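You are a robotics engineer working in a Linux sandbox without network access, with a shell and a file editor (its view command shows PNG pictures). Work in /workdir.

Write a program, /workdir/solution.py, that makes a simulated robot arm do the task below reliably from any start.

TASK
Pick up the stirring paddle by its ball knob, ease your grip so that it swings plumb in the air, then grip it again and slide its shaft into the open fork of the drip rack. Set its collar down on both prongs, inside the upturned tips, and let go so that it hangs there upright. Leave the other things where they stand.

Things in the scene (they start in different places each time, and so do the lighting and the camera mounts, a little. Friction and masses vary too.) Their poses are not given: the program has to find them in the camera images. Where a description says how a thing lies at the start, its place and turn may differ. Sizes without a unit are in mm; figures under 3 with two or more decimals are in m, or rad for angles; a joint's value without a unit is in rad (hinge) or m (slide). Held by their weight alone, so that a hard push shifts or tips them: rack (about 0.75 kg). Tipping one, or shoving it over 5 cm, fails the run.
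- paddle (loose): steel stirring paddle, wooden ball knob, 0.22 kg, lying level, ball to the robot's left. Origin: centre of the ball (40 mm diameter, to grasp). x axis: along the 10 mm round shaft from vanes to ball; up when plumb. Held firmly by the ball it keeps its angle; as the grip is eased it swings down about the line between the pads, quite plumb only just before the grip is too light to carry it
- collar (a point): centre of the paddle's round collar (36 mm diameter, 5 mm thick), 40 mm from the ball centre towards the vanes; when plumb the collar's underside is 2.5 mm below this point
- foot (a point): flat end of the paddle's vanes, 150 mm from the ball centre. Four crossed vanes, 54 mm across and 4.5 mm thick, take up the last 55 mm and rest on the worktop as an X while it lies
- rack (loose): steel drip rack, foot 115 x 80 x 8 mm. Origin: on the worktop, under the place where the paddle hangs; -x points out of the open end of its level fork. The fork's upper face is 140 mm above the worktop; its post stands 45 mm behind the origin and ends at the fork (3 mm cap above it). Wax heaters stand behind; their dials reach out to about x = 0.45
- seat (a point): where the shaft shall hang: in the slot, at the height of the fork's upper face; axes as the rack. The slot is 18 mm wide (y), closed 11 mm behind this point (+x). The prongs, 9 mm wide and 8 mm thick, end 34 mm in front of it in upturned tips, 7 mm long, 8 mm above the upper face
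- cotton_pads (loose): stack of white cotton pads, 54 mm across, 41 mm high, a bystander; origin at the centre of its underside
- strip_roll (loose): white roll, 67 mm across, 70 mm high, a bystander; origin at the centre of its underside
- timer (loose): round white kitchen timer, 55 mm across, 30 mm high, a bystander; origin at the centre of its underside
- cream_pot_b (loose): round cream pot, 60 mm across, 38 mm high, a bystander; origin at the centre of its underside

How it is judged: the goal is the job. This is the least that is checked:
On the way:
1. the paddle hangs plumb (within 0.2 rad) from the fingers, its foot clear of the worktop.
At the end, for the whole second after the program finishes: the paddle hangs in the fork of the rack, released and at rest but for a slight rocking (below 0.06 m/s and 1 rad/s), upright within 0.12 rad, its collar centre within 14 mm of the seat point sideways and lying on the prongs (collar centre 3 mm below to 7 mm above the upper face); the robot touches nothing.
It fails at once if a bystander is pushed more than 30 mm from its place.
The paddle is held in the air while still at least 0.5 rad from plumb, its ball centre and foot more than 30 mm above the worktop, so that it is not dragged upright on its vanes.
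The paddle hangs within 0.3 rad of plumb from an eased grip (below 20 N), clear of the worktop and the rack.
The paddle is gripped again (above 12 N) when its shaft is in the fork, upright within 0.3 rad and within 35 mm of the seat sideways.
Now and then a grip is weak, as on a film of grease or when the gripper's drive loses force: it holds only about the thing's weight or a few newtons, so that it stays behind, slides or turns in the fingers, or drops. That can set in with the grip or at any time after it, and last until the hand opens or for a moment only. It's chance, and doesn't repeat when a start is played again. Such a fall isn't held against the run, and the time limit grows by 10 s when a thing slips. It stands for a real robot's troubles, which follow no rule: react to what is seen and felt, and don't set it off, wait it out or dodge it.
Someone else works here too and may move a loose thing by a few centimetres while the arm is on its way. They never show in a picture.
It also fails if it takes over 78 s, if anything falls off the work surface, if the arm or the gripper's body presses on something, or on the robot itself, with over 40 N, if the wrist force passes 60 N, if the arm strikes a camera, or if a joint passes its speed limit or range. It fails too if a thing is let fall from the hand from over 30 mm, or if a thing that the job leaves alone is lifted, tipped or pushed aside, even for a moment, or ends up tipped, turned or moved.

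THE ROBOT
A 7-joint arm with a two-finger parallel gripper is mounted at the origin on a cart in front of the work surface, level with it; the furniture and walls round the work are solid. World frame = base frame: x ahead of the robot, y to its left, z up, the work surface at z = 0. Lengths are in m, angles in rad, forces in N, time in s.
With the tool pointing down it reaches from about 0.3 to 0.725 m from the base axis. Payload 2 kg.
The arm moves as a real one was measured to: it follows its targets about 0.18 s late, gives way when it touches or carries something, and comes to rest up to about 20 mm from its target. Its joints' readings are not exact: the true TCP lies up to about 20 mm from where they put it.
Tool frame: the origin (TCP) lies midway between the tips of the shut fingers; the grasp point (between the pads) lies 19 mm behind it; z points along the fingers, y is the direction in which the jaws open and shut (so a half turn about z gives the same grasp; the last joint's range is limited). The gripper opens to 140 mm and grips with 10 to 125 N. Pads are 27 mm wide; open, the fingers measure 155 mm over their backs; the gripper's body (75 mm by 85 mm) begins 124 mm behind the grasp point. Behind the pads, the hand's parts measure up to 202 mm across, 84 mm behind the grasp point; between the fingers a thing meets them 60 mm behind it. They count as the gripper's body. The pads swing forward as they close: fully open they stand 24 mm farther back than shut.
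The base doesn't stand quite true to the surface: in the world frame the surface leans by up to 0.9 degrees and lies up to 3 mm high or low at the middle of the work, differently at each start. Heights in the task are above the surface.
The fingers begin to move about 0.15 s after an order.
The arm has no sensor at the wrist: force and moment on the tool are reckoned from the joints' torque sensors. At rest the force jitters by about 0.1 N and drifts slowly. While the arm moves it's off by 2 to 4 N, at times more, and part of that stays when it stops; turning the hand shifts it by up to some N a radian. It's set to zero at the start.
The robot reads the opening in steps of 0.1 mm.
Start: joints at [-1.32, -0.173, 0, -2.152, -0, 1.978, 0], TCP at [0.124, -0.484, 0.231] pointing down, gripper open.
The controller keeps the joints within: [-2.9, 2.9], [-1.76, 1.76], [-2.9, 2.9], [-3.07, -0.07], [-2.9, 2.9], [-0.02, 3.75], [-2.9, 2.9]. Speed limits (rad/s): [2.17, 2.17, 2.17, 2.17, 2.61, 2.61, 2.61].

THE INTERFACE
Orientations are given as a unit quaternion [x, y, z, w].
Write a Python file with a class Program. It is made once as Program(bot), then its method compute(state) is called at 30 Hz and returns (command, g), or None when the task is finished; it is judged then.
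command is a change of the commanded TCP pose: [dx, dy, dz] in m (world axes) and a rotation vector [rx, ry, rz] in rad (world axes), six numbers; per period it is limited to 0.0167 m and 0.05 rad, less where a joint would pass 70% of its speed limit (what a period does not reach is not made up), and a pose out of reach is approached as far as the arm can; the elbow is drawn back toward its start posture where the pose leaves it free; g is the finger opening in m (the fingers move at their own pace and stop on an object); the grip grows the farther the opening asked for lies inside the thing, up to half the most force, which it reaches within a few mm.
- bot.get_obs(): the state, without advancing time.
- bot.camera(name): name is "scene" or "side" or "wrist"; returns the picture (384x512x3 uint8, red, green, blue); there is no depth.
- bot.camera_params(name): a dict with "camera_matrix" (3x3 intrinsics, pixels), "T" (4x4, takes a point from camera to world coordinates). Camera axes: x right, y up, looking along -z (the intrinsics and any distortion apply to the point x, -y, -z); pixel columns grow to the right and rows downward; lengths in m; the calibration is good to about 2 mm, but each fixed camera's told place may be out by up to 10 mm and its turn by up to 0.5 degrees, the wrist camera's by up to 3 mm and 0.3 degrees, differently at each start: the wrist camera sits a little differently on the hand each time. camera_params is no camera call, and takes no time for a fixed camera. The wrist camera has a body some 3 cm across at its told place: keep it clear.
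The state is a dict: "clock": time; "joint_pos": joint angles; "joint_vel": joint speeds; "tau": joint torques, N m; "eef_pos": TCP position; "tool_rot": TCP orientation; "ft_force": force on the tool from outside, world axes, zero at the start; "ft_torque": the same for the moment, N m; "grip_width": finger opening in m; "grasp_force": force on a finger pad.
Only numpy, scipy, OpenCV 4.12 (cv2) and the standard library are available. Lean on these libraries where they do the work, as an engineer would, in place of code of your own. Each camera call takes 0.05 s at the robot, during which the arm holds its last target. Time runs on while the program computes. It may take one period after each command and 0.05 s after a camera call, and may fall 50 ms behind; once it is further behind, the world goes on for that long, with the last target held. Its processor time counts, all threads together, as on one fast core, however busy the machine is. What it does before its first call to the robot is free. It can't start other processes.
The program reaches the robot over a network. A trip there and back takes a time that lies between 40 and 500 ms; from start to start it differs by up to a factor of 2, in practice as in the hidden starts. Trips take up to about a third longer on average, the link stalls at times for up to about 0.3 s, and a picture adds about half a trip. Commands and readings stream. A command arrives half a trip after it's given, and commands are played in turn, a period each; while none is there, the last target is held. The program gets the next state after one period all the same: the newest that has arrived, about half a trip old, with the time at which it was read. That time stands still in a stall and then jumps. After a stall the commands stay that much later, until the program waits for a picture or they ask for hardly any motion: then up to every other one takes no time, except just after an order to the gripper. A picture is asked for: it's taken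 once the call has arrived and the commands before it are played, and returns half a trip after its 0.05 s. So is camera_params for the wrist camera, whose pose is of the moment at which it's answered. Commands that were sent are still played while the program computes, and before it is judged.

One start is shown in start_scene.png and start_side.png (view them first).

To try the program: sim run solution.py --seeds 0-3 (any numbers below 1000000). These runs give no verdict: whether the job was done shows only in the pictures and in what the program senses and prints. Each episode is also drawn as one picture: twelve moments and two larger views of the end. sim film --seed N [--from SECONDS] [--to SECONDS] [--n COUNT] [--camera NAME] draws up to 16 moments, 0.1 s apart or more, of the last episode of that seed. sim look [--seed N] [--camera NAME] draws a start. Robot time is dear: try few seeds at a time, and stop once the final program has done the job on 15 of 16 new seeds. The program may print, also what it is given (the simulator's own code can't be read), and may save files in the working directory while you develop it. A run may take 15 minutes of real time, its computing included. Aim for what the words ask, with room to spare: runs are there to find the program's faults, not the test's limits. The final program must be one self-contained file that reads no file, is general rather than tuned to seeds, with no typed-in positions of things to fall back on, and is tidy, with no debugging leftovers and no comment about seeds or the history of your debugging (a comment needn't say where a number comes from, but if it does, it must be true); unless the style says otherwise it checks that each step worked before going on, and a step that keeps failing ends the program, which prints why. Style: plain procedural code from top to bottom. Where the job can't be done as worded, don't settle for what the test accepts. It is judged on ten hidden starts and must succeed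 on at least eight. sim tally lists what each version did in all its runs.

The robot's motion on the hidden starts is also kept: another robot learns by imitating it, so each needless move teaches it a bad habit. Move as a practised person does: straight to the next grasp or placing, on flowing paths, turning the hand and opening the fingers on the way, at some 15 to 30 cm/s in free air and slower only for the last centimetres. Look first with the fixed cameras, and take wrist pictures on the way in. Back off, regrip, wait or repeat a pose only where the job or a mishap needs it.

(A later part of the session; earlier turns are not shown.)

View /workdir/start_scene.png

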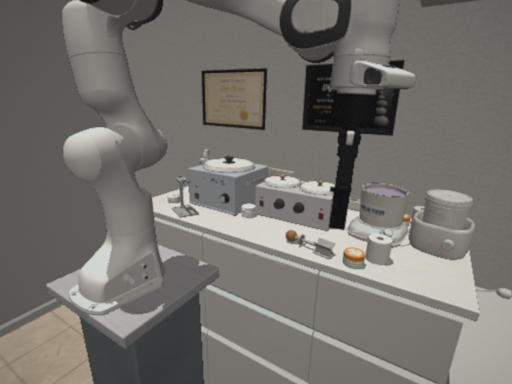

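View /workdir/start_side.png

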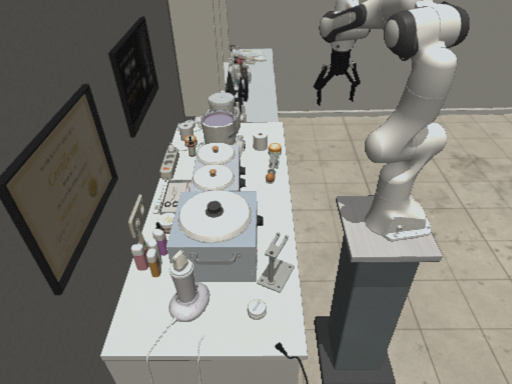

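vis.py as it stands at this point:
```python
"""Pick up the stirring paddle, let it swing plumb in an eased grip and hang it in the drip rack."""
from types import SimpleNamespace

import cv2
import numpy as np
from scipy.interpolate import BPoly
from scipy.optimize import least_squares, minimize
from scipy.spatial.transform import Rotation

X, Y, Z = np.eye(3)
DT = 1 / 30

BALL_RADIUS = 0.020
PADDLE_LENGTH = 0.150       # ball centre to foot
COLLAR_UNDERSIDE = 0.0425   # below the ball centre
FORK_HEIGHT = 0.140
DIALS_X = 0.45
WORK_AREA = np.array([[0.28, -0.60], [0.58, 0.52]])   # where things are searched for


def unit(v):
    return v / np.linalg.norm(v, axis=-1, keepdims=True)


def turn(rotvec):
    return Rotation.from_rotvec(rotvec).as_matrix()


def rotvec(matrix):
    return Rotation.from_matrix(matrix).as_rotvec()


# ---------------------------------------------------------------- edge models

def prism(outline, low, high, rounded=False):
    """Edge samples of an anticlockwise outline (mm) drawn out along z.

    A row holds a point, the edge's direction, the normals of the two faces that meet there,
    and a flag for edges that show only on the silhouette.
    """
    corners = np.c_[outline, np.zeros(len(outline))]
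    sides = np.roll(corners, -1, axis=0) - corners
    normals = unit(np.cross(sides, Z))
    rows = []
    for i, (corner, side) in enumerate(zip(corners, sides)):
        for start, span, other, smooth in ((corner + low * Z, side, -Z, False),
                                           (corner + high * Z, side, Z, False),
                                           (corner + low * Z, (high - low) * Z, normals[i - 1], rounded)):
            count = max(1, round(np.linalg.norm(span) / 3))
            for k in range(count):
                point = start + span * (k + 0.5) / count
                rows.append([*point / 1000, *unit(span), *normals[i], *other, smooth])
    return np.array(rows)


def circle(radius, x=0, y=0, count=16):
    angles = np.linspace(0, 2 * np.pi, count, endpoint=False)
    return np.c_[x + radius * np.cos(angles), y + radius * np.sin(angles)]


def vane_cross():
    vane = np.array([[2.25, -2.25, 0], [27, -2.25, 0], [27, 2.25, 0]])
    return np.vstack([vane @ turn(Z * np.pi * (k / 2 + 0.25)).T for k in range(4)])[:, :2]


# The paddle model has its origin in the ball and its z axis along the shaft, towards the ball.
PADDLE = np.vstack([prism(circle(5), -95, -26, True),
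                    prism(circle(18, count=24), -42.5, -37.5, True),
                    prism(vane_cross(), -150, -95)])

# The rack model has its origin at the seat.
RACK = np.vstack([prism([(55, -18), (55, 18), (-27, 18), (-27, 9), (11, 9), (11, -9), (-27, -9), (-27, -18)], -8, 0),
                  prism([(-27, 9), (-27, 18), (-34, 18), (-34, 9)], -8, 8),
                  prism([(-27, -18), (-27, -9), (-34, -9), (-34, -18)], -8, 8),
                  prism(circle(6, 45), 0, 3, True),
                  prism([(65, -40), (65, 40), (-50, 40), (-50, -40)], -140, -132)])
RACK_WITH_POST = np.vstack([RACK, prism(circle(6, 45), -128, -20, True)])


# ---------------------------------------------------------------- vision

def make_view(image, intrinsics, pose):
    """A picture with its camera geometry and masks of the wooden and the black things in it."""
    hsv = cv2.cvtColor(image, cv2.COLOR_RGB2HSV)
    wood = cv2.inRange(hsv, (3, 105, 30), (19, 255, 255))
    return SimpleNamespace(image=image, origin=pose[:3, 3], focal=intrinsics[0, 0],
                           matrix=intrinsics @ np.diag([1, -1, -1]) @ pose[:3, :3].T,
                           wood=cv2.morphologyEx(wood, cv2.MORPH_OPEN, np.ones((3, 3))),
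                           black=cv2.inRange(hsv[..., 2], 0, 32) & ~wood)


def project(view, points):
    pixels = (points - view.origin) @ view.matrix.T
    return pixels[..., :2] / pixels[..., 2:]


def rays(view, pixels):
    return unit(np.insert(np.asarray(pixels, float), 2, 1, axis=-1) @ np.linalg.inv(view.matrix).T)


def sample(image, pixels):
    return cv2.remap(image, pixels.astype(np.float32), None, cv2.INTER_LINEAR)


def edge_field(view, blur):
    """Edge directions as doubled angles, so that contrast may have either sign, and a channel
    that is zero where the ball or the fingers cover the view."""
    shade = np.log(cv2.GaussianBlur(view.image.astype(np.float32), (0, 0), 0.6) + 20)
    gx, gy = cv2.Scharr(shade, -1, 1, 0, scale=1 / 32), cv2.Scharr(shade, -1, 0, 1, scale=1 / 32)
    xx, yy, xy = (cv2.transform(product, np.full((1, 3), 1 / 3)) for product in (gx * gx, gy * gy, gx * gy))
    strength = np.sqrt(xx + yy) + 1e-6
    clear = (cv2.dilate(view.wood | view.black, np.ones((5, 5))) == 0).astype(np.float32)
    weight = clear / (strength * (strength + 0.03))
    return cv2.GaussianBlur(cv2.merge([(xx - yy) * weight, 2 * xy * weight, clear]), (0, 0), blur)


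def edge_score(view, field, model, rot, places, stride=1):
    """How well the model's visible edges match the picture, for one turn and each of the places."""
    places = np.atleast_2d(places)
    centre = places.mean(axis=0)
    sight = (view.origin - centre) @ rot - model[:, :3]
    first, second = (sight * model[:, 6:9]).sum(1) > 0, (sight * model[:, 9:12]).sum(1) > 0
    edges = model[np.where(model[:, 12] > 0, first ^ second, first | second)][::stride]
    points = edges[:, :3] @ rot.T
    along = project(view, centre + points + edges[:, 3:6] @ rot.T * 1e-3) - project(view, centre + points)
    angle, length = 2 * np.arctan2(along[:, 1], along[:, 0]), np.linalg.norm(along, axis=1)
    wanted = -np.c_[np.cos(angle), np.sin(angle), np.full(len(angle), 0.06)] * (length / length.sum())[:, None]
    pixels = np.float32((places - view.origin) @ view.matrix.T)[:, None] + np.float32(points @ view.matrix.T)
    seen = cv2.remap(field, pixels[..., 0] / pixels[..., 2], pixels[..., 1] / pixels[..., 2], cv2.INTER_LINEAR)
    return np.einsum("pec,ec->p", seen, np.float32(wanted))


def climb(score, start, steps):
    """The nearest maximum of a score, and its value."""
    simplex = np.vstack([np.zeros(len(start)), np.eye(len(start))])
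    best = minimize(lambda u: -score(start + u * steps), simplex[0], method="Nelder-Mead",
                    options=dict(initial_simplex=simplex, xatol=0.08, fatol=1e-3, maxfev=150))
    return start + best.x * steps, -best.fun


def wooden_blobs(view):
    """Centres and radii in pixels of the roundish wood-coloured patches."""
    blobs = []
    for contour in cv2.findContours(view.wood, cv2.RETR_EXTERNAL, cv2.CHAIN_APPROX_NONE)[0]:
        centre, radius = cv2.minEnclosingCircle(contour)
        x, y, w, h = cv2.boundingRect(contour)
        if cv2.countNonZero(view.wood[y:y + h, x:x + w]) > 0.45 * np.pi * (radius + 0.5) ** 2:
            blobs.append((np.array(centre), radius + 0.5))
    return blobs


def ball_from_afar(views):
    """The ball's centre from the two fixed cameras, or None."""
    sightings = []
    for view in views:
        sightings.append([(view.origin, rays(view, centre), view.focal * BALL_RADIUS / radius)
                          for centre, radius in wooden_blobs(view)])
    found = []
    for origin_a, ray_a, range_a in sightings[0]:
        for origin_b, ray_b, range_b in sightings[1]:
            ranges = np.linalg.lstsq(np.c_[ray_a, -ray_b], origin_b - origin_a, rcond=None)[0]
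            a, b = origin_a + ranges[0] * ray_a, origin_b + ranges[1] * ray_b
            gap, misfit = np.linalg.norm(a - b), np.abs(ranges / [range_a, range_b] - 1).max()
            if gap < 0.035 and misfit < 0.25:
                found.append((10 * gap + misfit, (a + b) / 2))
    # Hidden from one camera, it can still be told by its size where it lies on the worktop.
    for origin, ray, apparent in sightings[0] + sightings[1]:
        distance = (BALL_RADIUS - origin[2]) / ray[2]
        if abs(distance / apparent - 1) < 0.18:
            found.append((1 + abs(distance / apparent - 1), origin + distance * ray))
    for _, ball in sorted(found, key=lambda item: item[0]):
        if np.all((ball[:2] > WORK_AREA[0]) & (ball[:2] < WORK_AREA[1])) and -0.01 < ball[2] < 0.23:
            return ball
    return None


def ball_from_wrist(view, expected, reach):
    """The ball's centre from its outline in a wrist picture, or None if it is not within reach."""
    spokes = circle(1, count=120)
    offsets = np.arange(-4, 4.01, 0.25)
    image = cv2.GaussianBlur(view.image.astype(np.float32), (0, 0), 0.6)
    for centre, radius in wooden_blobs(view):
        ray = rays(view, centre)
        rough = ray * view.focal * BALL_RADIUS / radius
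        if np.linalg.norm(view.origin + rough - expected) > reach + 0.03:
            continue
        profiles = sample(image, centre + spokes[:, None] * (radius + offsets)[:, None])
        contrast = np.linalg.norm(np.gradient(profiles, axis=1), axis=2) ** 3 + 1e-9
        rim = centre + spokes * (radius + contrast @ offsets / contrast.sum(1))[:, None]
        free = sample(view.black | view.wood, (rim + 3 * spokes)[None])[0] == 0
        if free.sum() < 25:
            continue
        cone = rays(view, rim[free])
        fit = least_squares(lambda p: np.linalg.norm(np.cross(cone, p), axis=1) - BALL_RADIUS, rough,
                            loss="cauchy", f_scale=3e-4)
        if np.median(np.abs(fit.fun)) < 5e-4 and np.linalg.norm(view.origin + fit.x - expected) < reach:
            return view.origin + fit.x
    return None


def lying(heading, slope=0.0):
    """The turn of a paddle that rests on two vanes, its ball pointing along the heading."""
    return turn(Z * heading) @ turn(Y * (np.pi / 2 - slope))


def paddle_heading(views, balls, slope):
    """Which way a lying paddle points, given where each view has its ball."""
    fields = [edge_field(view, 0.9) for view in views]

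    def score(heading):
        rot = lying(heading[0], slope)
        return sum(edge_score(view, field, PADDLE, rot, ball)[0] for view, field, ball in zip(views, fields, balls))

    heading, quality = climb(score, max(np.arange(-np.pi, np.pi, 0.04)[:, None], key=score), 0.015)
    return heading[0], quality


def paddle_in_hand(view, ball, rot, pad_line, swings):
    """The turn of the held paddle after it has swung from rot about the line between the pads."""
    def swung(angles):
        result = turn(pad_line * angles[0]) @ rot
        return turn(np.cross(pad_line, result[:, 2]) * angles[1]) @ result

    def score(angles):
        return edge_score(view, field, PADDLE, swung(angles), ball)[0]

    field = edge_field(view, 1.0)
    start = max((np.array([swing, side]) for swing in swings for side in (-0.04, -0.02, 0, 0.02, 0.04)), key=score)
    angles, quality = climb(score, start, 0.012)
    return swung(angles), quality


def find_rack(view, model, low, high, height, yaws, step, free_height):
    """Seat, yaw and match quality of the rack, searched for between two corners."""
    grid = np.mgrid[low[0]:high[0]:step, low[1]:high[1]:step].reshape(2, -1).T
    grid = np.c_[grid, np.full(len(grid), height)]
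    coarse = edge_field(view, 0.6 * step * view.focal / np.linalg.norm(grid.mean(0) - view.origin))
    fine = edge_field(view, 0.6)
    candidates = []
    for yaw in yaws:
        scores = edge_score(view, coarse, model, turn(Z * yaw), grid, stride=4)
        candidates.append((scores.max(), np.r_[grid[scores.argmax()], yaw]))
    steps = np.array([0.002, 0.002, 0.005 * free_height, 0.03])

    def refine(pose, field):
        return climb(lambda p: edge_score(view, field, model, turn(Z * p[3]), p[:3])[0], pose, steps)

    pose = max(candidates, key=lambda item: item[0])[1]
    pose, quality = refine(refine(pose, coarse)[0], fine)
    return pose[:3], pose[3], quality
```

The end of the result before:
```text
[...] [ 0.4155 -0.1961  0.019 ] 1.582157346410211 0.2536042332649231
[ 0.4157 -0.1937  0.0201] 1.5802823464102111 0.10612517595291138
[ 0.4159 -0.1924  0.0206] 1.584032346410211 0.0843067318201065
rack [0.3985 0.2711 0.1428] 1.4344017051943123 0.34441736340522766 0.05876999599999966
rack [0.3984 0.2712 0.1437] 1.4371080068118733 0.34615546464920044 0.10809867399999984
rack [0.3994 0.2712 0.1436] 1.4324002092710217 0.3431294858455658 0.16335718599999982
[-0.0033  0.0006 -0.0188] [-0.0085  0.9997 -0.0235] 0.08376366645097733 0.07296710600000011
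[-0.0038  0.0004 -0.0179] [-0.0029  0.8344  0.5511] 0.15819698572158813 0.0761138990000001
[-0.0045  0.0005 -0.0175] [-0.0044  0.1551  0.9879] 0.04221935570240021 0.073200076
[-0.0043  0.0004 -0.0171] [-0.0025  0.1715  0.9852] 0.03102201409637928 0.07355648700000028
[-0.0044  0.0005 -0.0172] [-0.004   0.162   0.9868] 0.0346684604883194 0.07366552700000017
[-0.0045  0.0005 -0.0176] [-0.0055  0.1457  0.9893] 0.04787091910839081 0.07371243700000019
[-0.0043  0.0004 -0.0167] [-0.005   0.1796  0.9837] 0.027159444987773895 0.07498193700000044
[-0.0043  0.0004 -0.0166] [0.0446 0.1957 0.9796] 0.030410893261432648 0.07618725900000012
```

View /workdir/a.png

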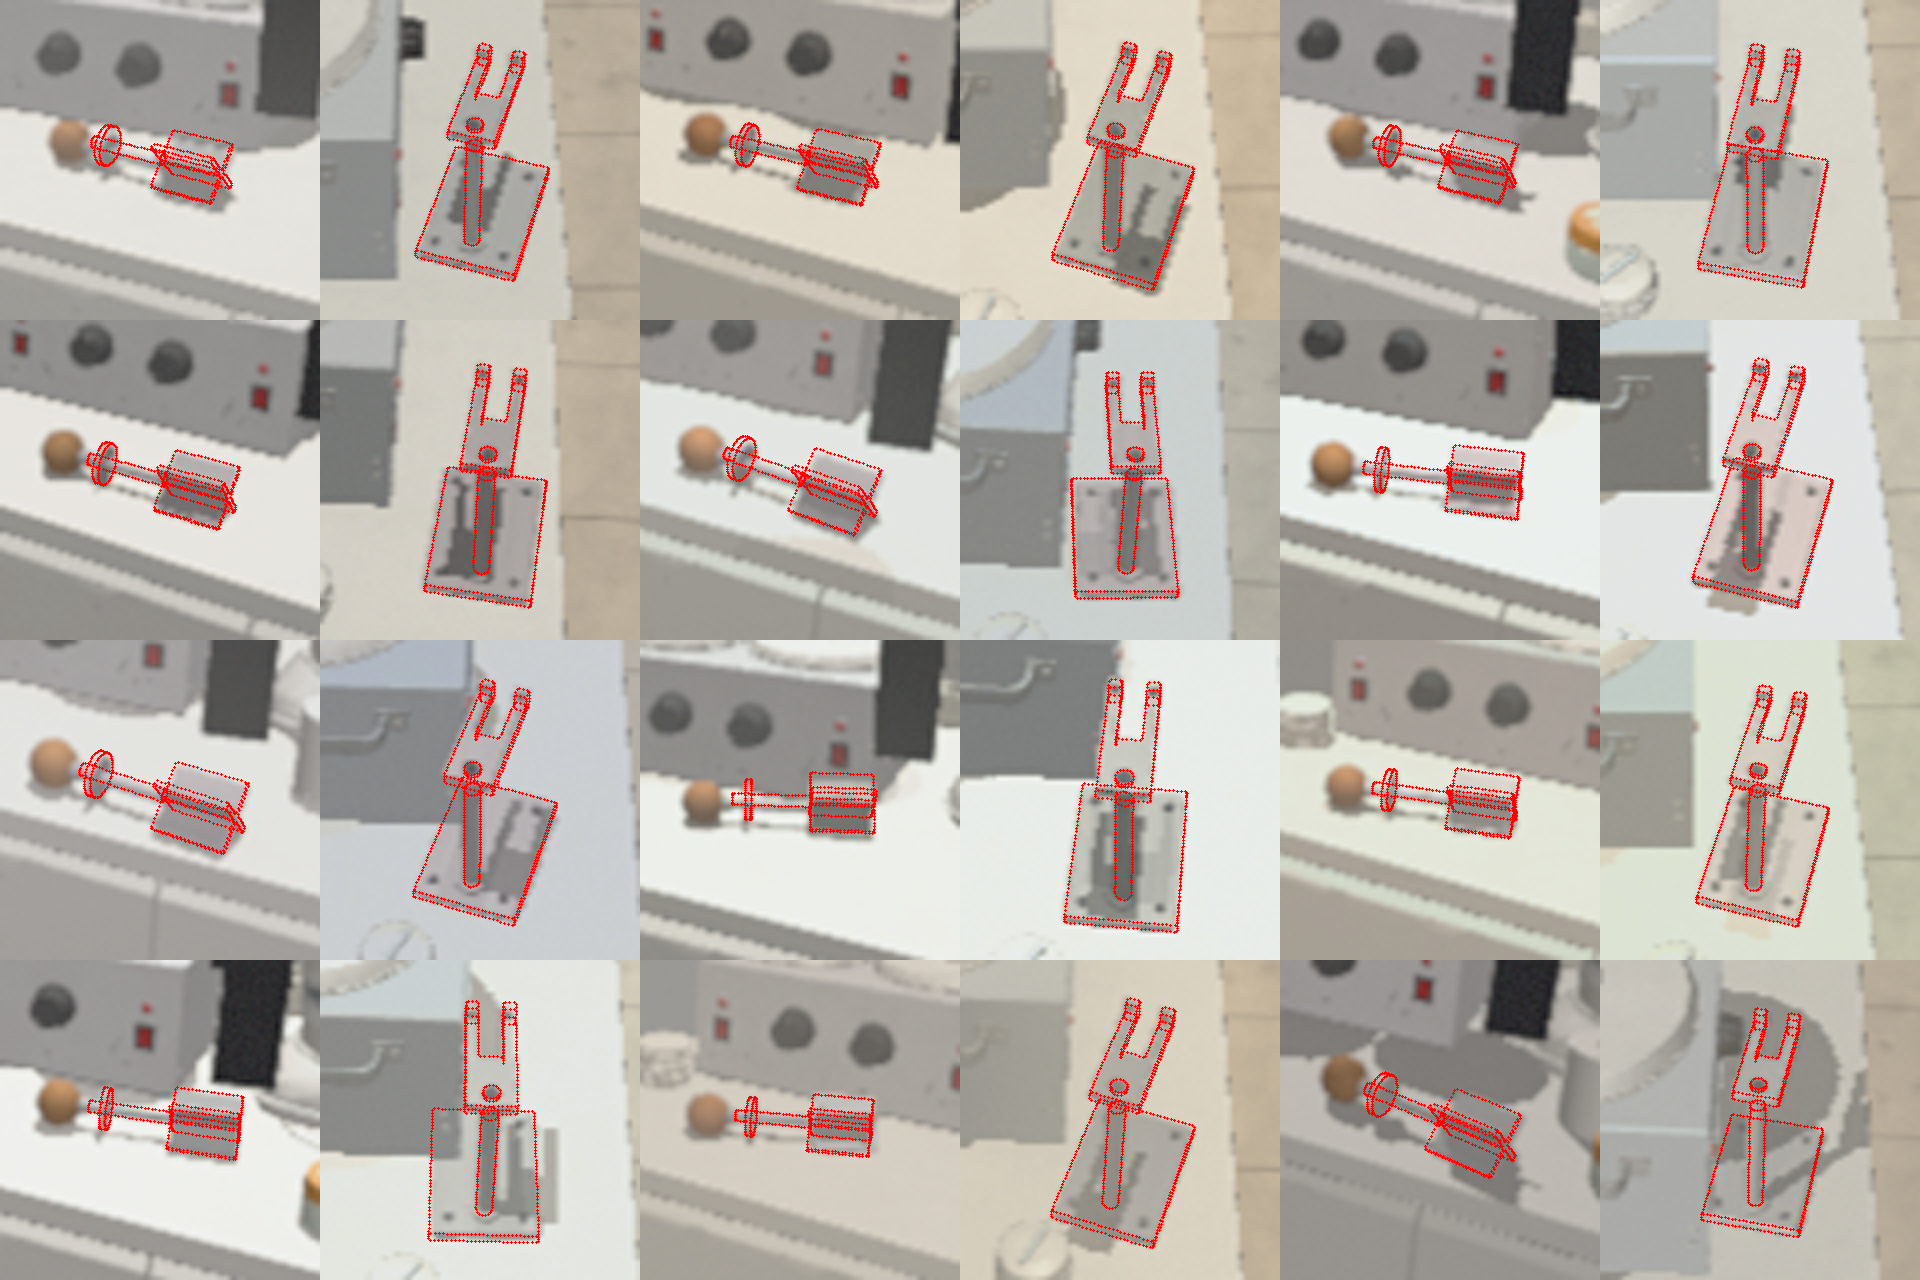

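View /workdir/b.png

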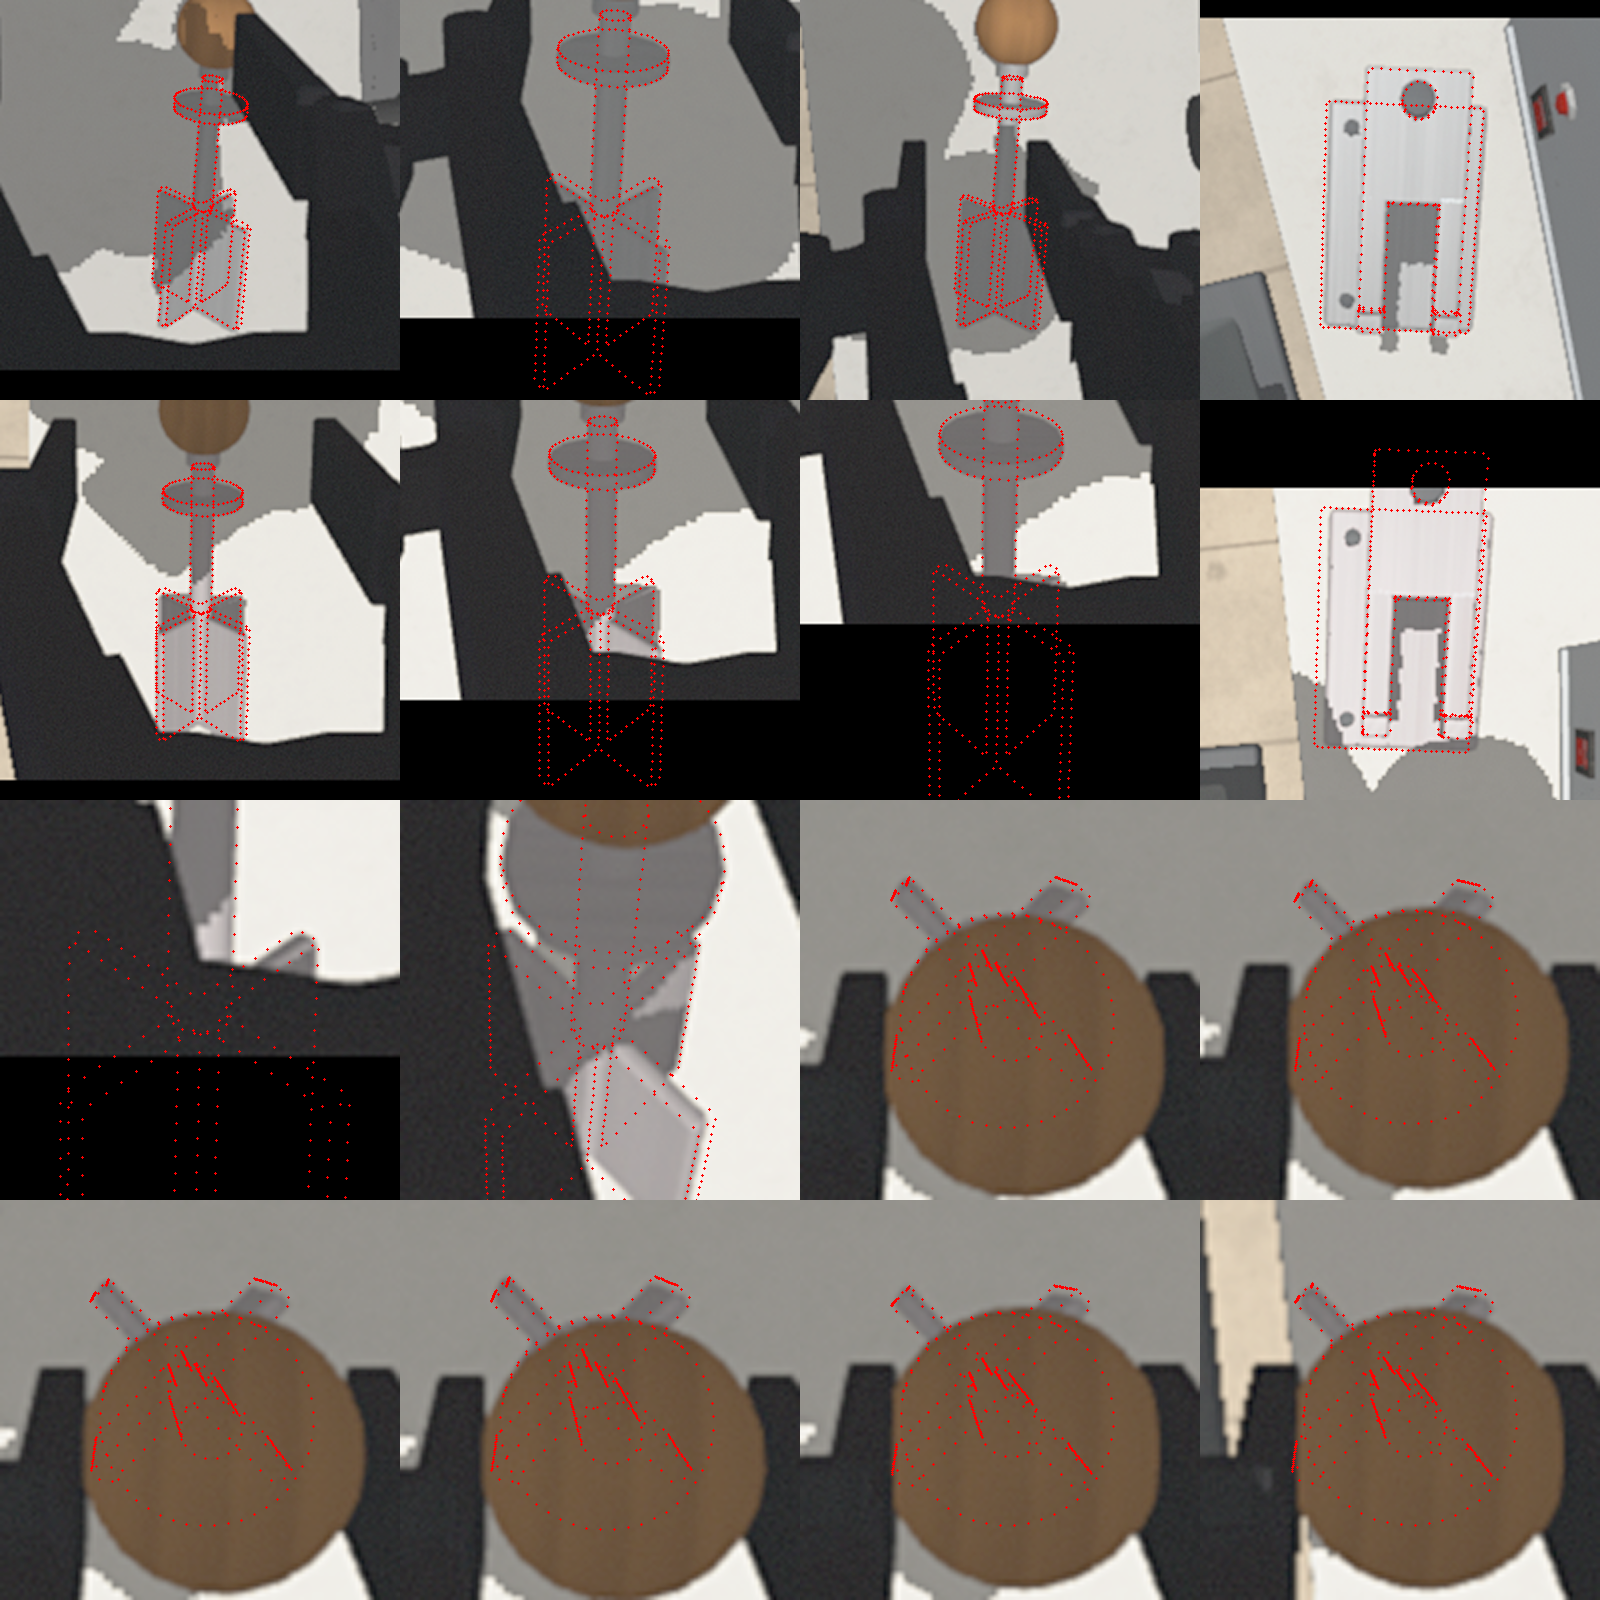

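```bash
cd /workdir; python3 - <<'E'
s=open('vis.py').read()
s=s[:s.index('def find_rack')]
s=s.replace('''    hsv = cv2.cvtColor(image, cv2.COLOR_RGB2HSV)
    wood = cv2.inRange(hsv, (3, 105, 30), (19, 255, 255))
''','''    hsv = cv2.cvtColor(image, cv2.COLOR_RGB2HSV)
    red, green, _ = cv2.split(image.astype(np.float32))
    wood = cv2.inRange(hsv, (3, 75, 30), (19, 255, 255)) * (red > 1.27 * green)
''').replace("misfit < 0.25","misfit < 0.3")
s+='''def search_rack(view, model, corners, height, yaws, step):
    """The best seat and yaw on a grid between two corners, roughly refined."""
    grid = np.mgrid[corners[0][0]:corners[1][0]:step, corners[0][1]:corners[1][1]:step].reshape(2, -1).T
    grid = np.c_[grid, np.full(len(grid), height)]
    field = edge_field(view, 0.6 * step * view.focal / np.linalg.norm(grid.mean(axis=0) - view.origin))
    scores = np.array([edge_score(view, field, model, turn(Z * yaw), grid, stride=5) for yaw in yaws])
    i, j = np.unravel_index(scores.argmax(), scores.shape)
    best, quality = climb(lambda p: edge_score(view, field, model, turn(Z * p[2]), [p[0], p[1], height])[0],
                          np.r_[grid[j, :2], yaws[i]], [0.002, 0.002, 0.03])
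    return SimpleNamespace(seat=np.r_[best[:2], height], yaw=best[2], quality=quality)


def rack_from_afar(view):
    """The rack in the side camera's picture, or None."""
    left_half = [[WORK_AREA[0, 0], 0], WORK_AREA[1]]
    rack = search_rack(view, RACK_WITH_POST, left_half, FORK_HEIGHT, np.pi / 2 + np.arange(-0.8, 0.81, 0.1), 0.004)
    return rack if rack.quality > 0.12 else None


def rack_from_wrist(view, expected):
    """The rack in a wrist picture, or None. Height and tilt are fitted too, as the arm's readings are off."""
    rack = search_rack(view, RACK, [expected.seat - 0.055, expected.seat + 0.055], expected.seat[2],
                       expected.yaw + np.arange(-0.35, 0.36, 0.07), 0.003)
    pose = np.r_[rack.seat, rack.yaw, 0, 0]

    def score(p):
        rot = turn([p[4], p[5], 0]) @ turn(Z * p[3])
        return edge_score(view, field, RACK, rot, p[:3])[0] - 10 * p[4:] @ p[4:]

    for blur in (1.6, 0.7):
        field = edge_field(view, blur)
        pose, quality = climb(score, pose, blur * np.array([0.001, 0.001, 0.004, 0.015, 0.012, 0.012]))
    return SimpleNamespace(seat=pose[:3], yaw=pose[3], quality=quality) if quality > 0.12 else None


# ---------------------------------------------------------------- arm
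# Whatever takes time is a generator that yields one command per period.

LINKS = [(0, 0.333, 0), (0, 0, -1), (0, 0.316, 1), (0.0825, 0, 1),
         (-0.0825, 0.384, -1), (0, 0, 1), (0.088, 0, 1)]        # length, offset, quarter turns of twist
STICTION = np.array([2, 11, 3, 11, 13, 15, 10]) * 1e-3          # how far a joint's target leads before it moves


class Mishap(Exception):
    """A step did not work."""


def jacobian(state):
    place, rot, columns = np.zeros(3), np.eye(3), []
    for (length, offset, quarters), angle in zip(LINKS, state["joint_pos"]):
        rot = rot @ turn(X * quarters * np.pi / 2)
        place = place + rot @ [length, 0, offset]
        rot = rot @ turn(Z * angle)
        columns.append(np.r_[np.cross(rot[:, 2], state["eef_pos"] - place), rot[:, 2]])
    return np.transpose(columns)


def hand_pose(state):
    return np.array(state["eef_pos"]), Rotation.from_quat(state["tool_rot"]).as_matrix()


def twist(start, end):
    return np.r_[end[0] - start[0], rotvec(end[1] @ start[1].T)]


def shifted(pose, step):
    return pose[0] + step[:3], turn(step[3:]) @ pose[1]


def connect(bot):
    state = bot.get_obs()
    pose = hand_pose(state)
    cameras = {name: bot.camera_params(name) for name in ("scene", "side", "wrist")}
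    mount = pose[1].T @ (np.array(cameras["wrist"]["T"])[:3] - np.outer(pose[0], [0, 0, 0, 1]))
    return SimpleNamespace(bot=bot, state=state, cameras=cameras, mount=mount, opening=state["grip_width"],
                           wanted=pose, sent=pose, history=[(state["clock"], pose)],
                           lead=np.zeros(7), bias=np.zeros(6))


def steer(arm, pose, yielding=False):
    """One command that takes the hand along the wanted poses in spite of joint friction and load.

    Each joint's target leads by up to its stiction in the direction it has to go, and a slow
    integrator removes the rest. A yielding hand does not insist on its height.
    """
    now = arm.state["clock"]
    actual = hand_pose(arm.state)
    errors = [twist(actual, next((p for t, p in reversed(arm.history) if t <= now - lag), arm.history[0][1]))
              for lag in (0.2, 0.33, 0.5)]
    error, travel = np.mean(errors, axis=0), errors[0] - errors[2]
    error[:3] -= travel[:3] * (travel[:3] @ error[:3]) / (travel[:3] @ travel[:3] + 0.003 ** 2)
    error /= 1 + (np.linalg.norm(travel[:3]) / 0.03) ** 2 + (np.linalg.norm(travel[3:]) / 0.04) ** 2
    error[2] *= not yielding
    error *= np.clip(now - arm.history[-1][0], 0, 2 * DT)
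    jac = jacobian(arm.state)
    arm.lead = np.clip(arm.lead + np.linalg.pinv(jac) @ (3 * twist(arm.wanted, pose) + 6 * error), -STICTION, STICTION)
    arm.bias = np.clip(arm.bias + 1.3 * error, -0.025, 0.025)
    command = twist(arm.sent, shifted(pose, jac @ arm.lead + arm.bias))
    command /= max(1, np.linalg.norm(command[:3]) / 0.015, np.linalg.norm(command[3:]) / 0.045)
    arm.wanted, arm.sent = pose, shifted(arm.sent, command)
    arm.history = arm.history[-40:] + [(now, pose)]
    return command


def move(arm, points, rot, speed, watch=None):
    """A smooth curve to the last point, drawn towards the ones before it. Stops when watch() is true."""
    start, start_rot = arm.wanted
    curve = BPoly(np.array([start, *points])[:, None], [0, 1])(np.linspace(0, 1, 60))
    lengths = np.r_[0, np.cumsum(np.linalg.norm(np.diff(curve, axis=0), axis=1))]
    swing = rotvec(rot @ start_rot.T)
    duration = max(1.5 * lengths[-1] / speed, np.sqrt(5 * lengths[-1]), 1.7 * np.linalg.norm(swing), 0.2)
    for u in np.linspace(0, 1, round(duration / DT) + 1)[1:]:
        share = u * u * (3 - 2 * u)
        place = np.array([np.interp(share * lengths[-1], lengths, axis) for axis in curve.T])
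        yield steer(arm, (place, turn(share * swing) @ start_rot))
        if watch and watch():
            return False
    return True


def settle(arm, tolerance, timeout=2.0):
    """Wait for the lagging hand to arrive."""
    for _ in range(round(timeout / DT)):
        if np.linalg.norm(arm.wanted[0] - arm.state["eef_pos"]) < tolerance:
            return True
        yield steer(arm, arm.wanted)
    return False


def work_fingers(arm, opening, duration, wait):
    """Change the opening evenly with the arm's target held, and wait for the fingers to follow."""
    for arm.opening in np.linspace(arm.opening, opening, round(duration / DT) + 2)[1:]:
        yield np.zeros(6)
    end = arm.state["clock"] + wait
    while arm.state["clock"] < end:
        yield np.zeros(6)


def fixed_view(arm, name):
    camera = arm.cameras[name]
    return make_view(arm.bot.camera(name), np.array(camera["camera_matrix"]), np.array(camera["T"]))


def wrist_view(arm):
    """A wrist picture; its attribute hand is the hand's pose at the moment it was taken."""
    image = arm.bot.camera("wrist")
    arm.state = arm.bot.get_obs()
    hand = shifted(hand_pose(arm.state), -0.06 * jacobian(arm.state) @ arm.state["joint_vel"])
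    view = make_view(image, np.array(arm.cameras["wrist"]["camera_matrix"]),
                     hand[1] @ arm.mount + np.outer(hand[0], [0, 0, 0, 1]))
    view.hand = hand
    return view


# ---------------------------------------------------------------- the job

WIDE, NARROW, FIRM = 0.075, 0.056, 0.030    # finger openings
LANE_X = DIALS_X - 0.045                    # the hanging vanes pass the dials along this line
FOOT_CLEARANCE = 0.021                      # while the paddle swings and is carried
ENTRY_LIFT = 0.017                          # collar above the prongs while it passes their tips
EASED_FORCES = (4.5, 3.3, 2.6, 2.1, 1.7)    # tried in turn until the paddle hangs plumb
ATTEMPTS = 5


def tilt(rot):
    return np.arccos(np.clip(rot[2, 2], -1, 1))


def slope_at(ball):
    """The slope of a paddle that has its foot on the worktop and its ball at this height."""
    if ball[2] > 0.13:
        return np.pi / 2
    return np.arcsin((ball[2] - BALL_RADIUS) / PADDLE_LENGTH) if ball[2] > 0.045 else 0.0


def paddle_from_afar(views):
    ball = ball_from_afar(views)
    if ball is None:
        return None
    balls = []
    for view in views:
        pixel = project(view, ball)
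        pixel = next((centre for centre, _ in wooden_blobs(view) if np.linalg.norm(centre - pixel) < 10), pixel)
        balls.append(view.origin + rays(view, pixel) * np.linalg.norm(ball - view.origin))
    heading, _ = paddle_heading(views, balls, slope_at(ball))
    return SimpleNamespace(ball=ball, rot=lying(heading, slope_at(ball)))


def paddle_from_wrist(view, expected, reach):
    ball = ball_from_wrist(view, expected, reach)
    if ball is None:
        return None
    heading, quality = paddle_heading([view], [ball], slope_at(ball))
    return SimpleNamespace(ball=ball, rot=lying(heading, slope_at(ball))) if quality > 0.02 else None


def grasp_pose(paddle, rack, lean):
    """The hand's pose on the ball: the line between the pads square to the shaft, the body leaning
    away from the heaters."""
    down = turn(-Y * lean) @ -Z
    shaft = paddle.rot[:, 2] if tilt(paddle.rot) > 0.1 else turn(Z * rack.yaw) @ X
    # Of the two equal grasps, take the one that suits the last joint's range.
    if shaft @ turn(Z * 2.0) @ (paddle.ball * [1, 1, 0]) < 0:
        shaft = -shaft
    across = unit(np.cross(shaft, down))
    depth = 0.015 - 0.02 * lean     # the lower fingertip has to stay above the worktop
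    return paddle.ball + depth * down, np.c_[np.cross(across, down), across, down]


def grasp(arm, paddle, rack):
    """Go in on the ball, looking twice on the way, and close on it. Returns the paddle as last seen."""
    lean = np.clip(8 * (paddle.ball[0] - DIALS_X + 0.025), 0, 0.35) if paddle.ball[2] < 0.1 else 0.0
    for distance, arm.opening, speed, tolerance in ((0.10, WIDE, 0.32, 0.025), (0.042, NARROW, 0.15, 0.008)):
        place, rot = grasp_pose(paddle, rack, lean)
        gap = (place - arm.wanted[0]) @ rot
        if gap[2] < distance + 0.01 and np.linalg.norm(gap[:2]) < max(0.01, gap[2] - 0.02):
            continue
        stop = place - distance * rot[:, 2]
        rise = [arm.wanted[0] + Z * (distance + 0.03 - gap[2])] if gap[2] < 0.04 else []
        yield from move(arm, [*rise, stop - 0.15 * np.linalg.norm(gap[:2]) * rot[:, 2], stop], rot, speed)
        yield from settle(arm, tolerance)
        paddle = paddle_from_wrist(wrist_view(arm), paddle.ball, 0.09)
        if paddle is None:
            raise Mishap("the paddle is not where it was seen")

    place, rot = grasp_pose(paddle, rack, lean)
    gap = (place - arm.wanted[0]) @ rot
    above = place - gap[2] * rot[:, 2]
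    arm.opening = NARROW
    if np.linalg.norm(gap[:2]) > 0.01:
        yield from move(arm, [above], rot, 0.15)
    force = np.array(arm.state["ft_force"])
    arrived = yield from move(arm, [(above + place) / 2, place], rot, 0.07,
                              lambda: np.linalg.norm(arm.state["ft_force"] - force) > 12)
    if not arrived:
        raise Mishap("the hand met something on its way to the ball")
    yield from settle(arm, 0.002, 1.2)
    yield from work_fingers(arm, FIRM, 0.45, 0.3)
    return paddle


def holding(arm):
    return FIRM + 0.003 < arm.state["grip_width"] < 2 * BALL_RADIUS + 0.003


def look_at_held(arm, held, swings):
    """Update where the paddle is, in the world and in the hand. Returns the picture."""
    view = wrist_view(arm)
    place, rot = view.hand
    ball = ball_from_wrist(view, place + rot @ held.offset, 0.03) if holding(arm) else None
    if ball is None:
        raise Mishap("the paddle is not in the fingers")
    held.ball, held.offset, held.rot = ball, (ball - place) @ rot, rot @ held.turn
    pad_line = rot[:, 1] * np.sign(held.turn[1, 1])
    seen, quality = paddle_in_hand(view, ball, held.rot, pad_line, swings)
    held.seen = quality > 0.015
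    if held.seen:
        held.rot, held.turn = seen, rot.T @ seen
    return view


def swing_range(held):
    """The swings that the paddle may have made since it was last seen: up to a little past plumb."""
    return np.arange(0.06, -tilt(held.rot) - 0.2, -0.03)


def upright_hand(held, yaw):
    """The hand's turn that holds the paddle plumb with the camera looking along the yaw."""
    level = turn(Z * yaw) @ np.diag([-1.0, 1, -1])
    return turn(np.cross(level @ held.turn[:, 2], Z)) @ level


def lift(arm, paddle, held):
    """Raise the paddle a little and see that it has come along at its angle."""
    start, rot = arm.wanted
    aside = X * np.clip(LANE_X - paddle.ball[0], -0.025, 0)
    yield from move(arm, [start + 0.02 * Z, start + 0.06 * Z + aside], rot, 0.2, lambda: not holding(arm))
    yield from settle(arm, 0.025)
    look_at_held(arm, held, np.arange(0.06, -0.6, -0.03))
    if held.rot[2, 2] - paddle.rot[2, 2] > 0.2 or arm.state["grasp_force"] < 25:
        yield from move(arm, [paddle.ball + 0.002 * Z - rot @ held.offset], rot, 0.12)
        yield from settle(arm, 0.004, 0.7)
        raise Mishap("the grip was too weak to keep the paddle level")


def ease_grip(arm, force, duration):
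    """Open the fingers by a hair until the pads press with about this force."""
    for _ in range(4):
        excess = arm.state["grasp_force"] - force
        if excess < 0.12 * force:
            break
        stiffness = 1000 * (8.5 + 0.13 * (arm.state["grasp_force"] + force))
        yield from work_fingers(arm, arm.opening + excess / stiffness, duration, 0.4)
        duration = 0.1


def swing_plumb(arm, held):
    """Ease the grip until the paddle hangs plumb or its ball begins to slide, then grip again."""
    height = held.offset[2]
    arm.opening = arm.state["grip_width"]
    yield from work_fingers(arm, arm.opening + 0.0017, 0.15, 0.35)
    yield from ease_grip(arm, 6, 1.0)
    for force in EASED_FORCES:
        yield from ease_grip(arm, force, 0.15)
        look_at_held(arm, held, swing_range(held))
        if tilt(held.rot) < 0.06 or held.offset[2] - height > 0.004:
            break
    yield from work_fingers(arm, arm.opening - 0.004, 0.4, 0)
    yield from work_fingers(arm, FIRM, 0, 0.25)
    look_at_held(arm, held, swing_range(held))


def stand_down(arm, held, worktop):
    """Lower the hanging paddle onto its foot so that it can be gripped afresh."""
    place, rot = arm.wanted
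    height = worktop + PADDLE_LENGTH - 0.002 - (rot @ held.offset)[2]
    yield from move(arm, [np.r_[place[:2], height]], rot, 0.08)
    yield from settle(arm, 0.003, 0.7)


def at_fork(held, rack, before, above):
    """The hand's pose that holds the paddle plumb, this far in front of the seat and above it."""
    rot = upright_hand(held, rack.yaw)
    return rack.seat - before * turn(Z * rack.yaw) @ X + (COLLAR_UNDERSIDE + above) * Z - rot @ held.offset, rot


def carry_to_rack(arm, paddle, held, rack):
    """Lift the paddle, let it swing plumb and bring it in front of the fork."""
    def loose():
        return not holding(arm) or arm.state["grasp_force"] < 15

    standing = tilt(paddle.rot) < 0.1
    worktop = paddle.ball[2] - (PADDLE_LENGTH if standing else BALL_RADIUS + PADDLE_LENGTH * paddle.rot[2, 2])
    if not standing:
        yield from lift(arm, paddle, held)
    rot = turn(Z * rack.yaw) @ np.diag([-1.0, 1, -1])
    spot = np.array([LANE_X, min(paddle.ball[1] + 0.03, rack.seat[1] - (0.1 if standing else 0.24)),
                     worktop + PADDLE_LENGTH + FOOT_CLEARANCE]) - rot @ held.offset
    yield from move(arm, [np.r_[(2 * arm.wanted[0][:2] + spot[:2]) / 3, spot[2]], spot], rot, 0.25,
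                    lambda: not holding(arm))
    yield from settle(arm, 0.006)
    yield from swing_plumb(arm, held)
    if tilt(held.rot) > 0.17:
        yield from stand_down(arm, held, worktop)
        raise Mishap("the paddle did not swing plumb")

    place, rot = at_fork(held, rack, 0.095, ENTRY_LIFT)
    place[0] = min(place[0], LANE_X + 0.015)
    if not (yield from move(arm, [np.array([LANE_X, place[1] - 0.05, spot[2]]), place], rot, 0.28, loose)):
        if holding(arm):
            yield from stand_down(arm, held, worktop)
        raise Mishap("the grip gave way while carrying")
    yield from settle(arm, 0.015)


def look_at_fork(arm, held, rack):
    """Update paddle and rack from one picture. Returns the collar's offset from the seat in rack axes."""
    view = look_at_held(arm, held, swing_range(held))
    seen = rack_from_wrist(view, rack)
    if seen is None:
        seen = rack_from_afar(fixed_view(arm, "side"))
    if seen is None:
        raise Mishap("the rack is not to be seen")
    rack.seat, rack.yaw = seen.seat, seen.yaw
    return (held.ball - COLLAR_UNDERSIDE * held.rot[:, 2] - rack.seat) @ turn(Z * rack.yaw)


def enter_fork(arm, held, rack):
    """Line the shaft up with the slot and slide it in, the collar passing over the tips."""
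    look_at_fork(arm, held, rack)
    for _ in range(5):
        place, rot = at_fork(held, rack, 0.055, ENTRY_LIFT)
        yield from move(arm, [at_fork(held, rack, 0.068, ENTRY_LIFT)[0], place], rot, 0.12)
        yield from settle(arm, 0.002)
        offset = look_at_fork(arm, held, rack)
        if abs(offset[1]) < 0.002 and abs(offset[2] - ENTRY_LIFT) < 0.005 and offset[0] > -0.07:
            break
    else:
        raise Mishap("the shaft could not be lined up with the slot")
    place, rot = at_fork(held, rack, 0.002, ENTRY_LIFT)
    yield from move(arm, [at_fork(held, rack, 0.045, ENTRY_LIFT)[0]] * 2 + [place], rot, 0.065)
    yield from settle(arm, 0.003)


def set_down(arm, held, rack):
    """Lower the collar until the prongs bear it."""
    offset = look_at_fork(arm, held, rack)
    if np.linalg.norm(offset[:2]) > 0.008:
        raise Mishap("the shaft did not reach the seat")
    place, rot = at_fork(held, rack, 0.002, 0.005)
    yield from move(arm, [place], rot, 0.04)
    for depth in np.arange(0, 0.02, 0.015 * DT):
        yield steer(arm, (place - depth * Z, rot), yielding=True)
        if depth > 0.008 and arm.state["eef_pos"][2] - arm.wanted[0][2] > 0.009:
            return
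    raise Mishap("the collar did not land on the prongs")


def let_go(arm, rack):
    """Open, rise clear of the ball and see that the paddle hangs."""
    arm.opening = arm.state["grip_width"]
    yield from work_fingers(arm, 0.044, 0.25, 0)
    yield from work_fingers(arm, WIDE, 0, 0.3)
    arm.wanted = hand_pose(arm.state)
    yield from move(arm, [arm.wanted[0] + 0.07 * Z], arm.wanted[1], 0.18)
    yield from settle(arm, 0.008)
    if ball_from_wrist(wrist_view(arm), rack.seat + COLLAR_UNDERSIDE * Z, 0.014) is None:
        raise Mishap("the paddle does not hang at the seat")


def hang_paddle(arm):
    views = [fixed_view(arm, "scene"), fixed_view(arm, "side")]
    paddle, rack = paddle_from_afar(views), rack_from_afar(views[1])
    if paddle is None or rack is None:
        print("Stopped: the fixed cameras do not show the", "rack" if paddle else "paddle")
        return
    for _ in range(ATTEMPTS):
        try:
            paddle = yield from grasp(arm, paddle, rack)
            if not holding(arm):
                raise Mishap("the fingers did not close on the ball")
            place, rot = hand_pose(arm.state)
            held = SimpleNamespace(offset=(paddle.ball - place) @ rot, turn=rot.T @ paddle.rot, rot=paddle.rot)
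            yield from carry_to_rack(arm, paddle, held, rack)
            yield from enter_fork(arm, held, rack)
            yield from set_down(arm, held, rack)
            yield from let_go(arm, rack)
            print("The paddle hangs in the rack.")
            return
        except Mishap as mishap:
            print("Mishap:", mishap)
        yield from work_fingers(arm, NARROW, 0.2, 0.6)
        paddle = (paddle_from_wrist(wrist_view(arm), arm.state["eef_pos"], 0.3)
                  or paddle_from_afar([fixed_view(arm, "scene"), fixed_view(arm, "side")]))
        if paddle is None:
            print("Stopped: the paddle is nowhere to be seen.")
            return
    print("Stopped: no success in", ATTEMPTS, "attempts.")


class Program:
    def __init__(self, bot):
        cv2.setNumThreads(0)
        self.arm = connect(bot)
        self.steps = hang_paddle(self.arm)

    def compute(self, state):
        self.arm.state = state
        command = next(self.steps, None)
        return None if command is None else (command, float(self.arm.opening))
'''
open('solution.py','w').write(s)
E
cat > tail.py <<'E'

import pickle as _pk
np.set_printoptions(precision=4,suppress=True,linewidth=200)
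_L=[];_P=[];_E=[];_A=[None]
def _say(*a): _E.append('%.2f '%_A[0].state['clock']+' '.join(str(x) for x in a))
def _wrap(n,f):
    o=globals()[n]
    def w(*a,**k):
        r=o(*a,**k);f(r,*a);return r
    globals()[n]=w
def _pic(r,arm,n='wrist'): r.name=n;r.t=arm.state['clock'];r.fits=[];_P.append(r)
_wrap('fixed_view',_pic);_wrap('wrist_view',_pic)
_wrap('ball_from_afar',lambda r,*a:_say('afar',r))
_wrap('ball_from_wrist',lambda r,v,*a:_say('#%d ball'%(len(_P)-1),r,None if r is None else (r-v.hand[0])@v.hand[1]))
_wrap('paddle_heading',lambda r,v,b,s:(_say('  heading',np.array(r)),v[0].fits.append(('P',lying(r[0],s),b[0]))))
_wrap('paddle_in_hand',lambda r,v,b,*a:(_say('  inhand',r[0][:,2],'q %.3f F %.2f'%(r[1],_A[0].state['grasp_force'])),v.fits.append(('P',r[0],b))))
for _n in('rack_from_afar','rack_from_wrist'):
    _wrap(_n,lambda r,v,*a,n=_n:(_say('  '+n,r and (r.seat,'%.3f q %.3f'%(r.yaw,r.quality))),r and v.fits.append(('R',turn(Z*r.yaw),r.seat))))
_wrap('look_at_fork',lambda r,*a:_say('  OFFSET',r))
for _n in('grasp','lift','swing_plumb','enter_fork','set_down','let_go'): _wrap(_n,lambda r,*a,n=_n:_say('>>',n))
_print=print
def print(*a): _say('!!',*a);_print('%.1f'%_A[0].state['clock'],*a)
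_Base=Program
class Program(_Base):
    def compute(s,st):
        _A[0]=s.arm;r=None
        try:
            r=_Base.compute(s,st);_L.append((st,s.arm.wanted,s.arm.sent,s.arm.opening,s.arm.bias,s.arm.lead))
            if r is not None and 'FAULT' in globals(): r=FAULT(s,st,r)
            return r
        finally:
            if r is None:
                _pk.dump((_L,_P),open('/workdir/d/r%s.pkl'%_TAG,'wb'));open('/workdir/d/r%s.txt'%_TAG,'w').write('\n'.join(_E)+'\n')
E
cat > go.sh <<'E'
for s in "$@"; do (cat solution.py tail.py $EXTRA; echo "_TAG=$s") > dbg.py; sim run dbg.py --seeds $s | grep -v -e '^1 run' -e printed: | sed 's/(forces smoothed.*limit)//'; done
E
bash go.sh 3 7; cat d/r3.txt d/r7.txt
```

```text
seed 3: ran (25.52 s, 0.79 s of it while the program computed)
  peaks : {'wrist_N': 7.6, 'joint_speed': 0.29}; upsets: ['paddle was moved 25 mm at 1.9 s']
    24.2 The paddle hangs in the rack.
seed 3 drawn, picture: /workdir/pics/film_15_3.png
seed 7: ran (28.99 s, 0.99 s of it while the program computed)
  peaks : {'wrist_N': 9.76, 'joint_speed': 0.56}
    27.6 The paddle hangs in the rack.
seed 7 drawn, picture: /workdir/pics/film_16_7.png
0.03 afar [ 0.4052 -0.1832  0.0217]
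0.03   heading [1.6015 0.4091]
0.03   rack_from_afar (array([0.3877, 0.2731, 0.14  ]), '1.443 q 0.375')
0.03 >> grasp
2.96 #2 ball [ 0.4041 -0.1725  0.0155] [-0.0019 -0.0048  0.0939]
2.96   heading [1.5784 0.2449]
3.88 #3 ball [ 0.4035 -0.1709  0.0174] [-0.0003 -0.0051  0.0217]
3.88   heading [1.585  0.1197]
6.34 >> lift
7.11 #4 ball [ 0.4134 -0.1703  0.0697] [-0.0042  0.0004 -0.0151]
7.11   inhand [ 0.0537  0.9985 -0.0072] q 0.072 F 61.45
8.09 >> swing_plumb
10.89 #5 ball [ 0.4038 -0.1324  0.1679] [-0.0057  0.0006 -0.0153]
10.89   inhand [0.0546 0.0912 0.9943] q 0.081 F 4.51
11.68 #6 ball [ 0.4039 -0.1326  0.1677] [-0.0056  0.0005 -0.0149]
11.68   inhand [0.0511 0.0629 0.9967] q 0.095 F 3.35
12.40 #7 ball [ 0.4039 -0.1326  0.1679] [-0.0056  0.0006 -0.015 ]
12.40   inhand [0.0484 0.0486 0.9976] q 0.102 F 2.67
13.17 #8 ball [ 0.4038 -0.1326  0.1678] [-0.0056  0.0005 -0.015 ]
13.17   inhand [0.0483 0.0453 0.9978] q 0.107 F 2.18
13.89 #9 ball [ 0.4039 -0.1326  0.1676] [-0.0055  0.0004 -0.0147]
13.89   inhand [0.0468 0.0317 0.9984] q 0.114 F 1.78
14.77 #10 ball [ 0.4037 -0.1326  0.1675] [-0.0057  0.0006 -0.0147]
14.77   inhand [0.0504 0.0652 0.9966] q 0.094 F 62.42
16.63 >> enter_fork
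16.78 #11 ball [0.3728 0.1767 0.1938] [-0.0056  0.0005 -0.0148]
16.78   inhand [0.0023 0.0244 0.9997] q 0.078 F 62.57
16.78   rack_from_wrist (array([0.3984, 0.2717, 0.1426]), '1.438 q 0.397')
16.78   OFFSET [-0.0986  0.0128  0.0088]
19.07 #12 ball [0.3908 0.2162 0.2024] [-0.0057  0.0006 -0.015 ]
19.07   inhand [0.0068 0.0069 1.    ] q 0.040 F 62.58
19.07   rack_from_wrist (array([0.3987, 0.2703, 0.1451]), '1.440 q 0.491')
19.07   OFFSET [-0.055   0.001   0.0147]
20.45 >> set_down
20.59 #13 ball [0.3979 0.2684 0.2049] [-0.0059  0.0006 -0.0156]
20.59   inhand [-0.0521 -0.0773  0.9956] q 0.040 F 62.57
20.59   rack_from_wrist (array([0.3991, 0.2712, 0.1427]), '1.445 q 0.281')
20.59   OFFSET [ 0.0006 -0.0009  0.0199]
22.00 >> let_go
24.19 #14 ball [0.3986 0.2667 0.184 ] [-0.0029 -0.0086  0.0464]
24.19 !! The paddle hangs in the rack.
0.07 afar [ 0.4693 -0.2082  0.0197]
0.07   heading [1.9393 0.3028]
0.07   rack_from_afar (array([0.452 , 0.3206, 0.14  ]), '1.520 q 0.381')
0.07 >> grasp
3.53 #2 ball [ 0.4701 -0.2215  0.0221] [ 0.0235 -0.0063  0.0826]
3.53   heading [1.9318 0.2605]
4.72 #3 ball [ 0.4705 -0.2201  0.0237] [-0.0005 -0.0027  0.0331]
4.72   heading [1.9356 0.2033]
7.58 >> lift
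8.62 #4 ball [ 0.4466 -0.2205  0.0754] [-0.0007  0.0012 -0.0072]
8.62   inhand [-0.3684  0.9296  0.0088] q 0.138 F 61.72
10.18 >> swing_plumb
13.76 #5 ball [ 0.4056 -0.1906  0.1745] [-0.0026  0.0011 -0.0068]
13.76   inhand [-0.0009  0.0493  0.9988] q 0.121 F 2.91
14.79 #6 ball [ 0.4055 -0.1904  0.1745] [-0.0028  0.0012 -0.0068]
14.79   inhand [0.0002 0.0786 0.9969] q 0.110 F 62.18
17.18 >> enter_fork
17.47 #7 ball [0.4135 0.2318 0.1964] [-0.0032  0.0013 -0.0081]
17.47   inhand [ 0.0021 -0.0068  1.    ] q 0.114 F 62.31
17.47   rack_from_wrist (array([0.4631, 0.3148, 0.1511]), '1.509 q 0.503')
17.47   OFFSET [-0.0856  0.0445  0.0028]
20.49 #8 ball [0.4602 0.2562 0.2109] [-0.0028  0.0014 -0.0069]
20.49   inhand [0.0035 0.012  0.9999] q 0.089 F 62.32
20.49   rack_from_wrist (array([0.4619, 0.3142, 0.1506]), '1.501 q 0.455')
20.49   OFFSET [-0.0585 -0.0022  0.0178]
21.11 #9 ball [0.4608 0.2551 0.211 ] [-0.0028  0.0013 -0.007 ]
21.11   inhand [0.0056 0.0089 0.9999] q 0.092 F 62.32
21.11   rack_from_wrist (array([0.4633, 0.3123, 0.1524]), '1.490 q 0.447')
21.11   OFFSET [-0.0576 -0.0019  0.0161]
23.41 >> set_down
23.64 #10 ball [0.4633 0.3113 0.2106] [-0.0028  0.0012 -0.0069]
23.64   inhand [-0.017  -0.035   0.9992] q 0.032 F 62.32
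23.64   rack_from_wrist (array([0.4653, 0.3145, 0.1404]), '1.551 q 0.231')
23.64   OFFSET [-0.0018  0.0012  0.0277]
25.27 >> let_go
27.63 #11 ball [0.4657 0.3118 0.194 ] [-0.0077 -0.0056  0.0448]
27.63 !! The paddle hangs in the rack.
```

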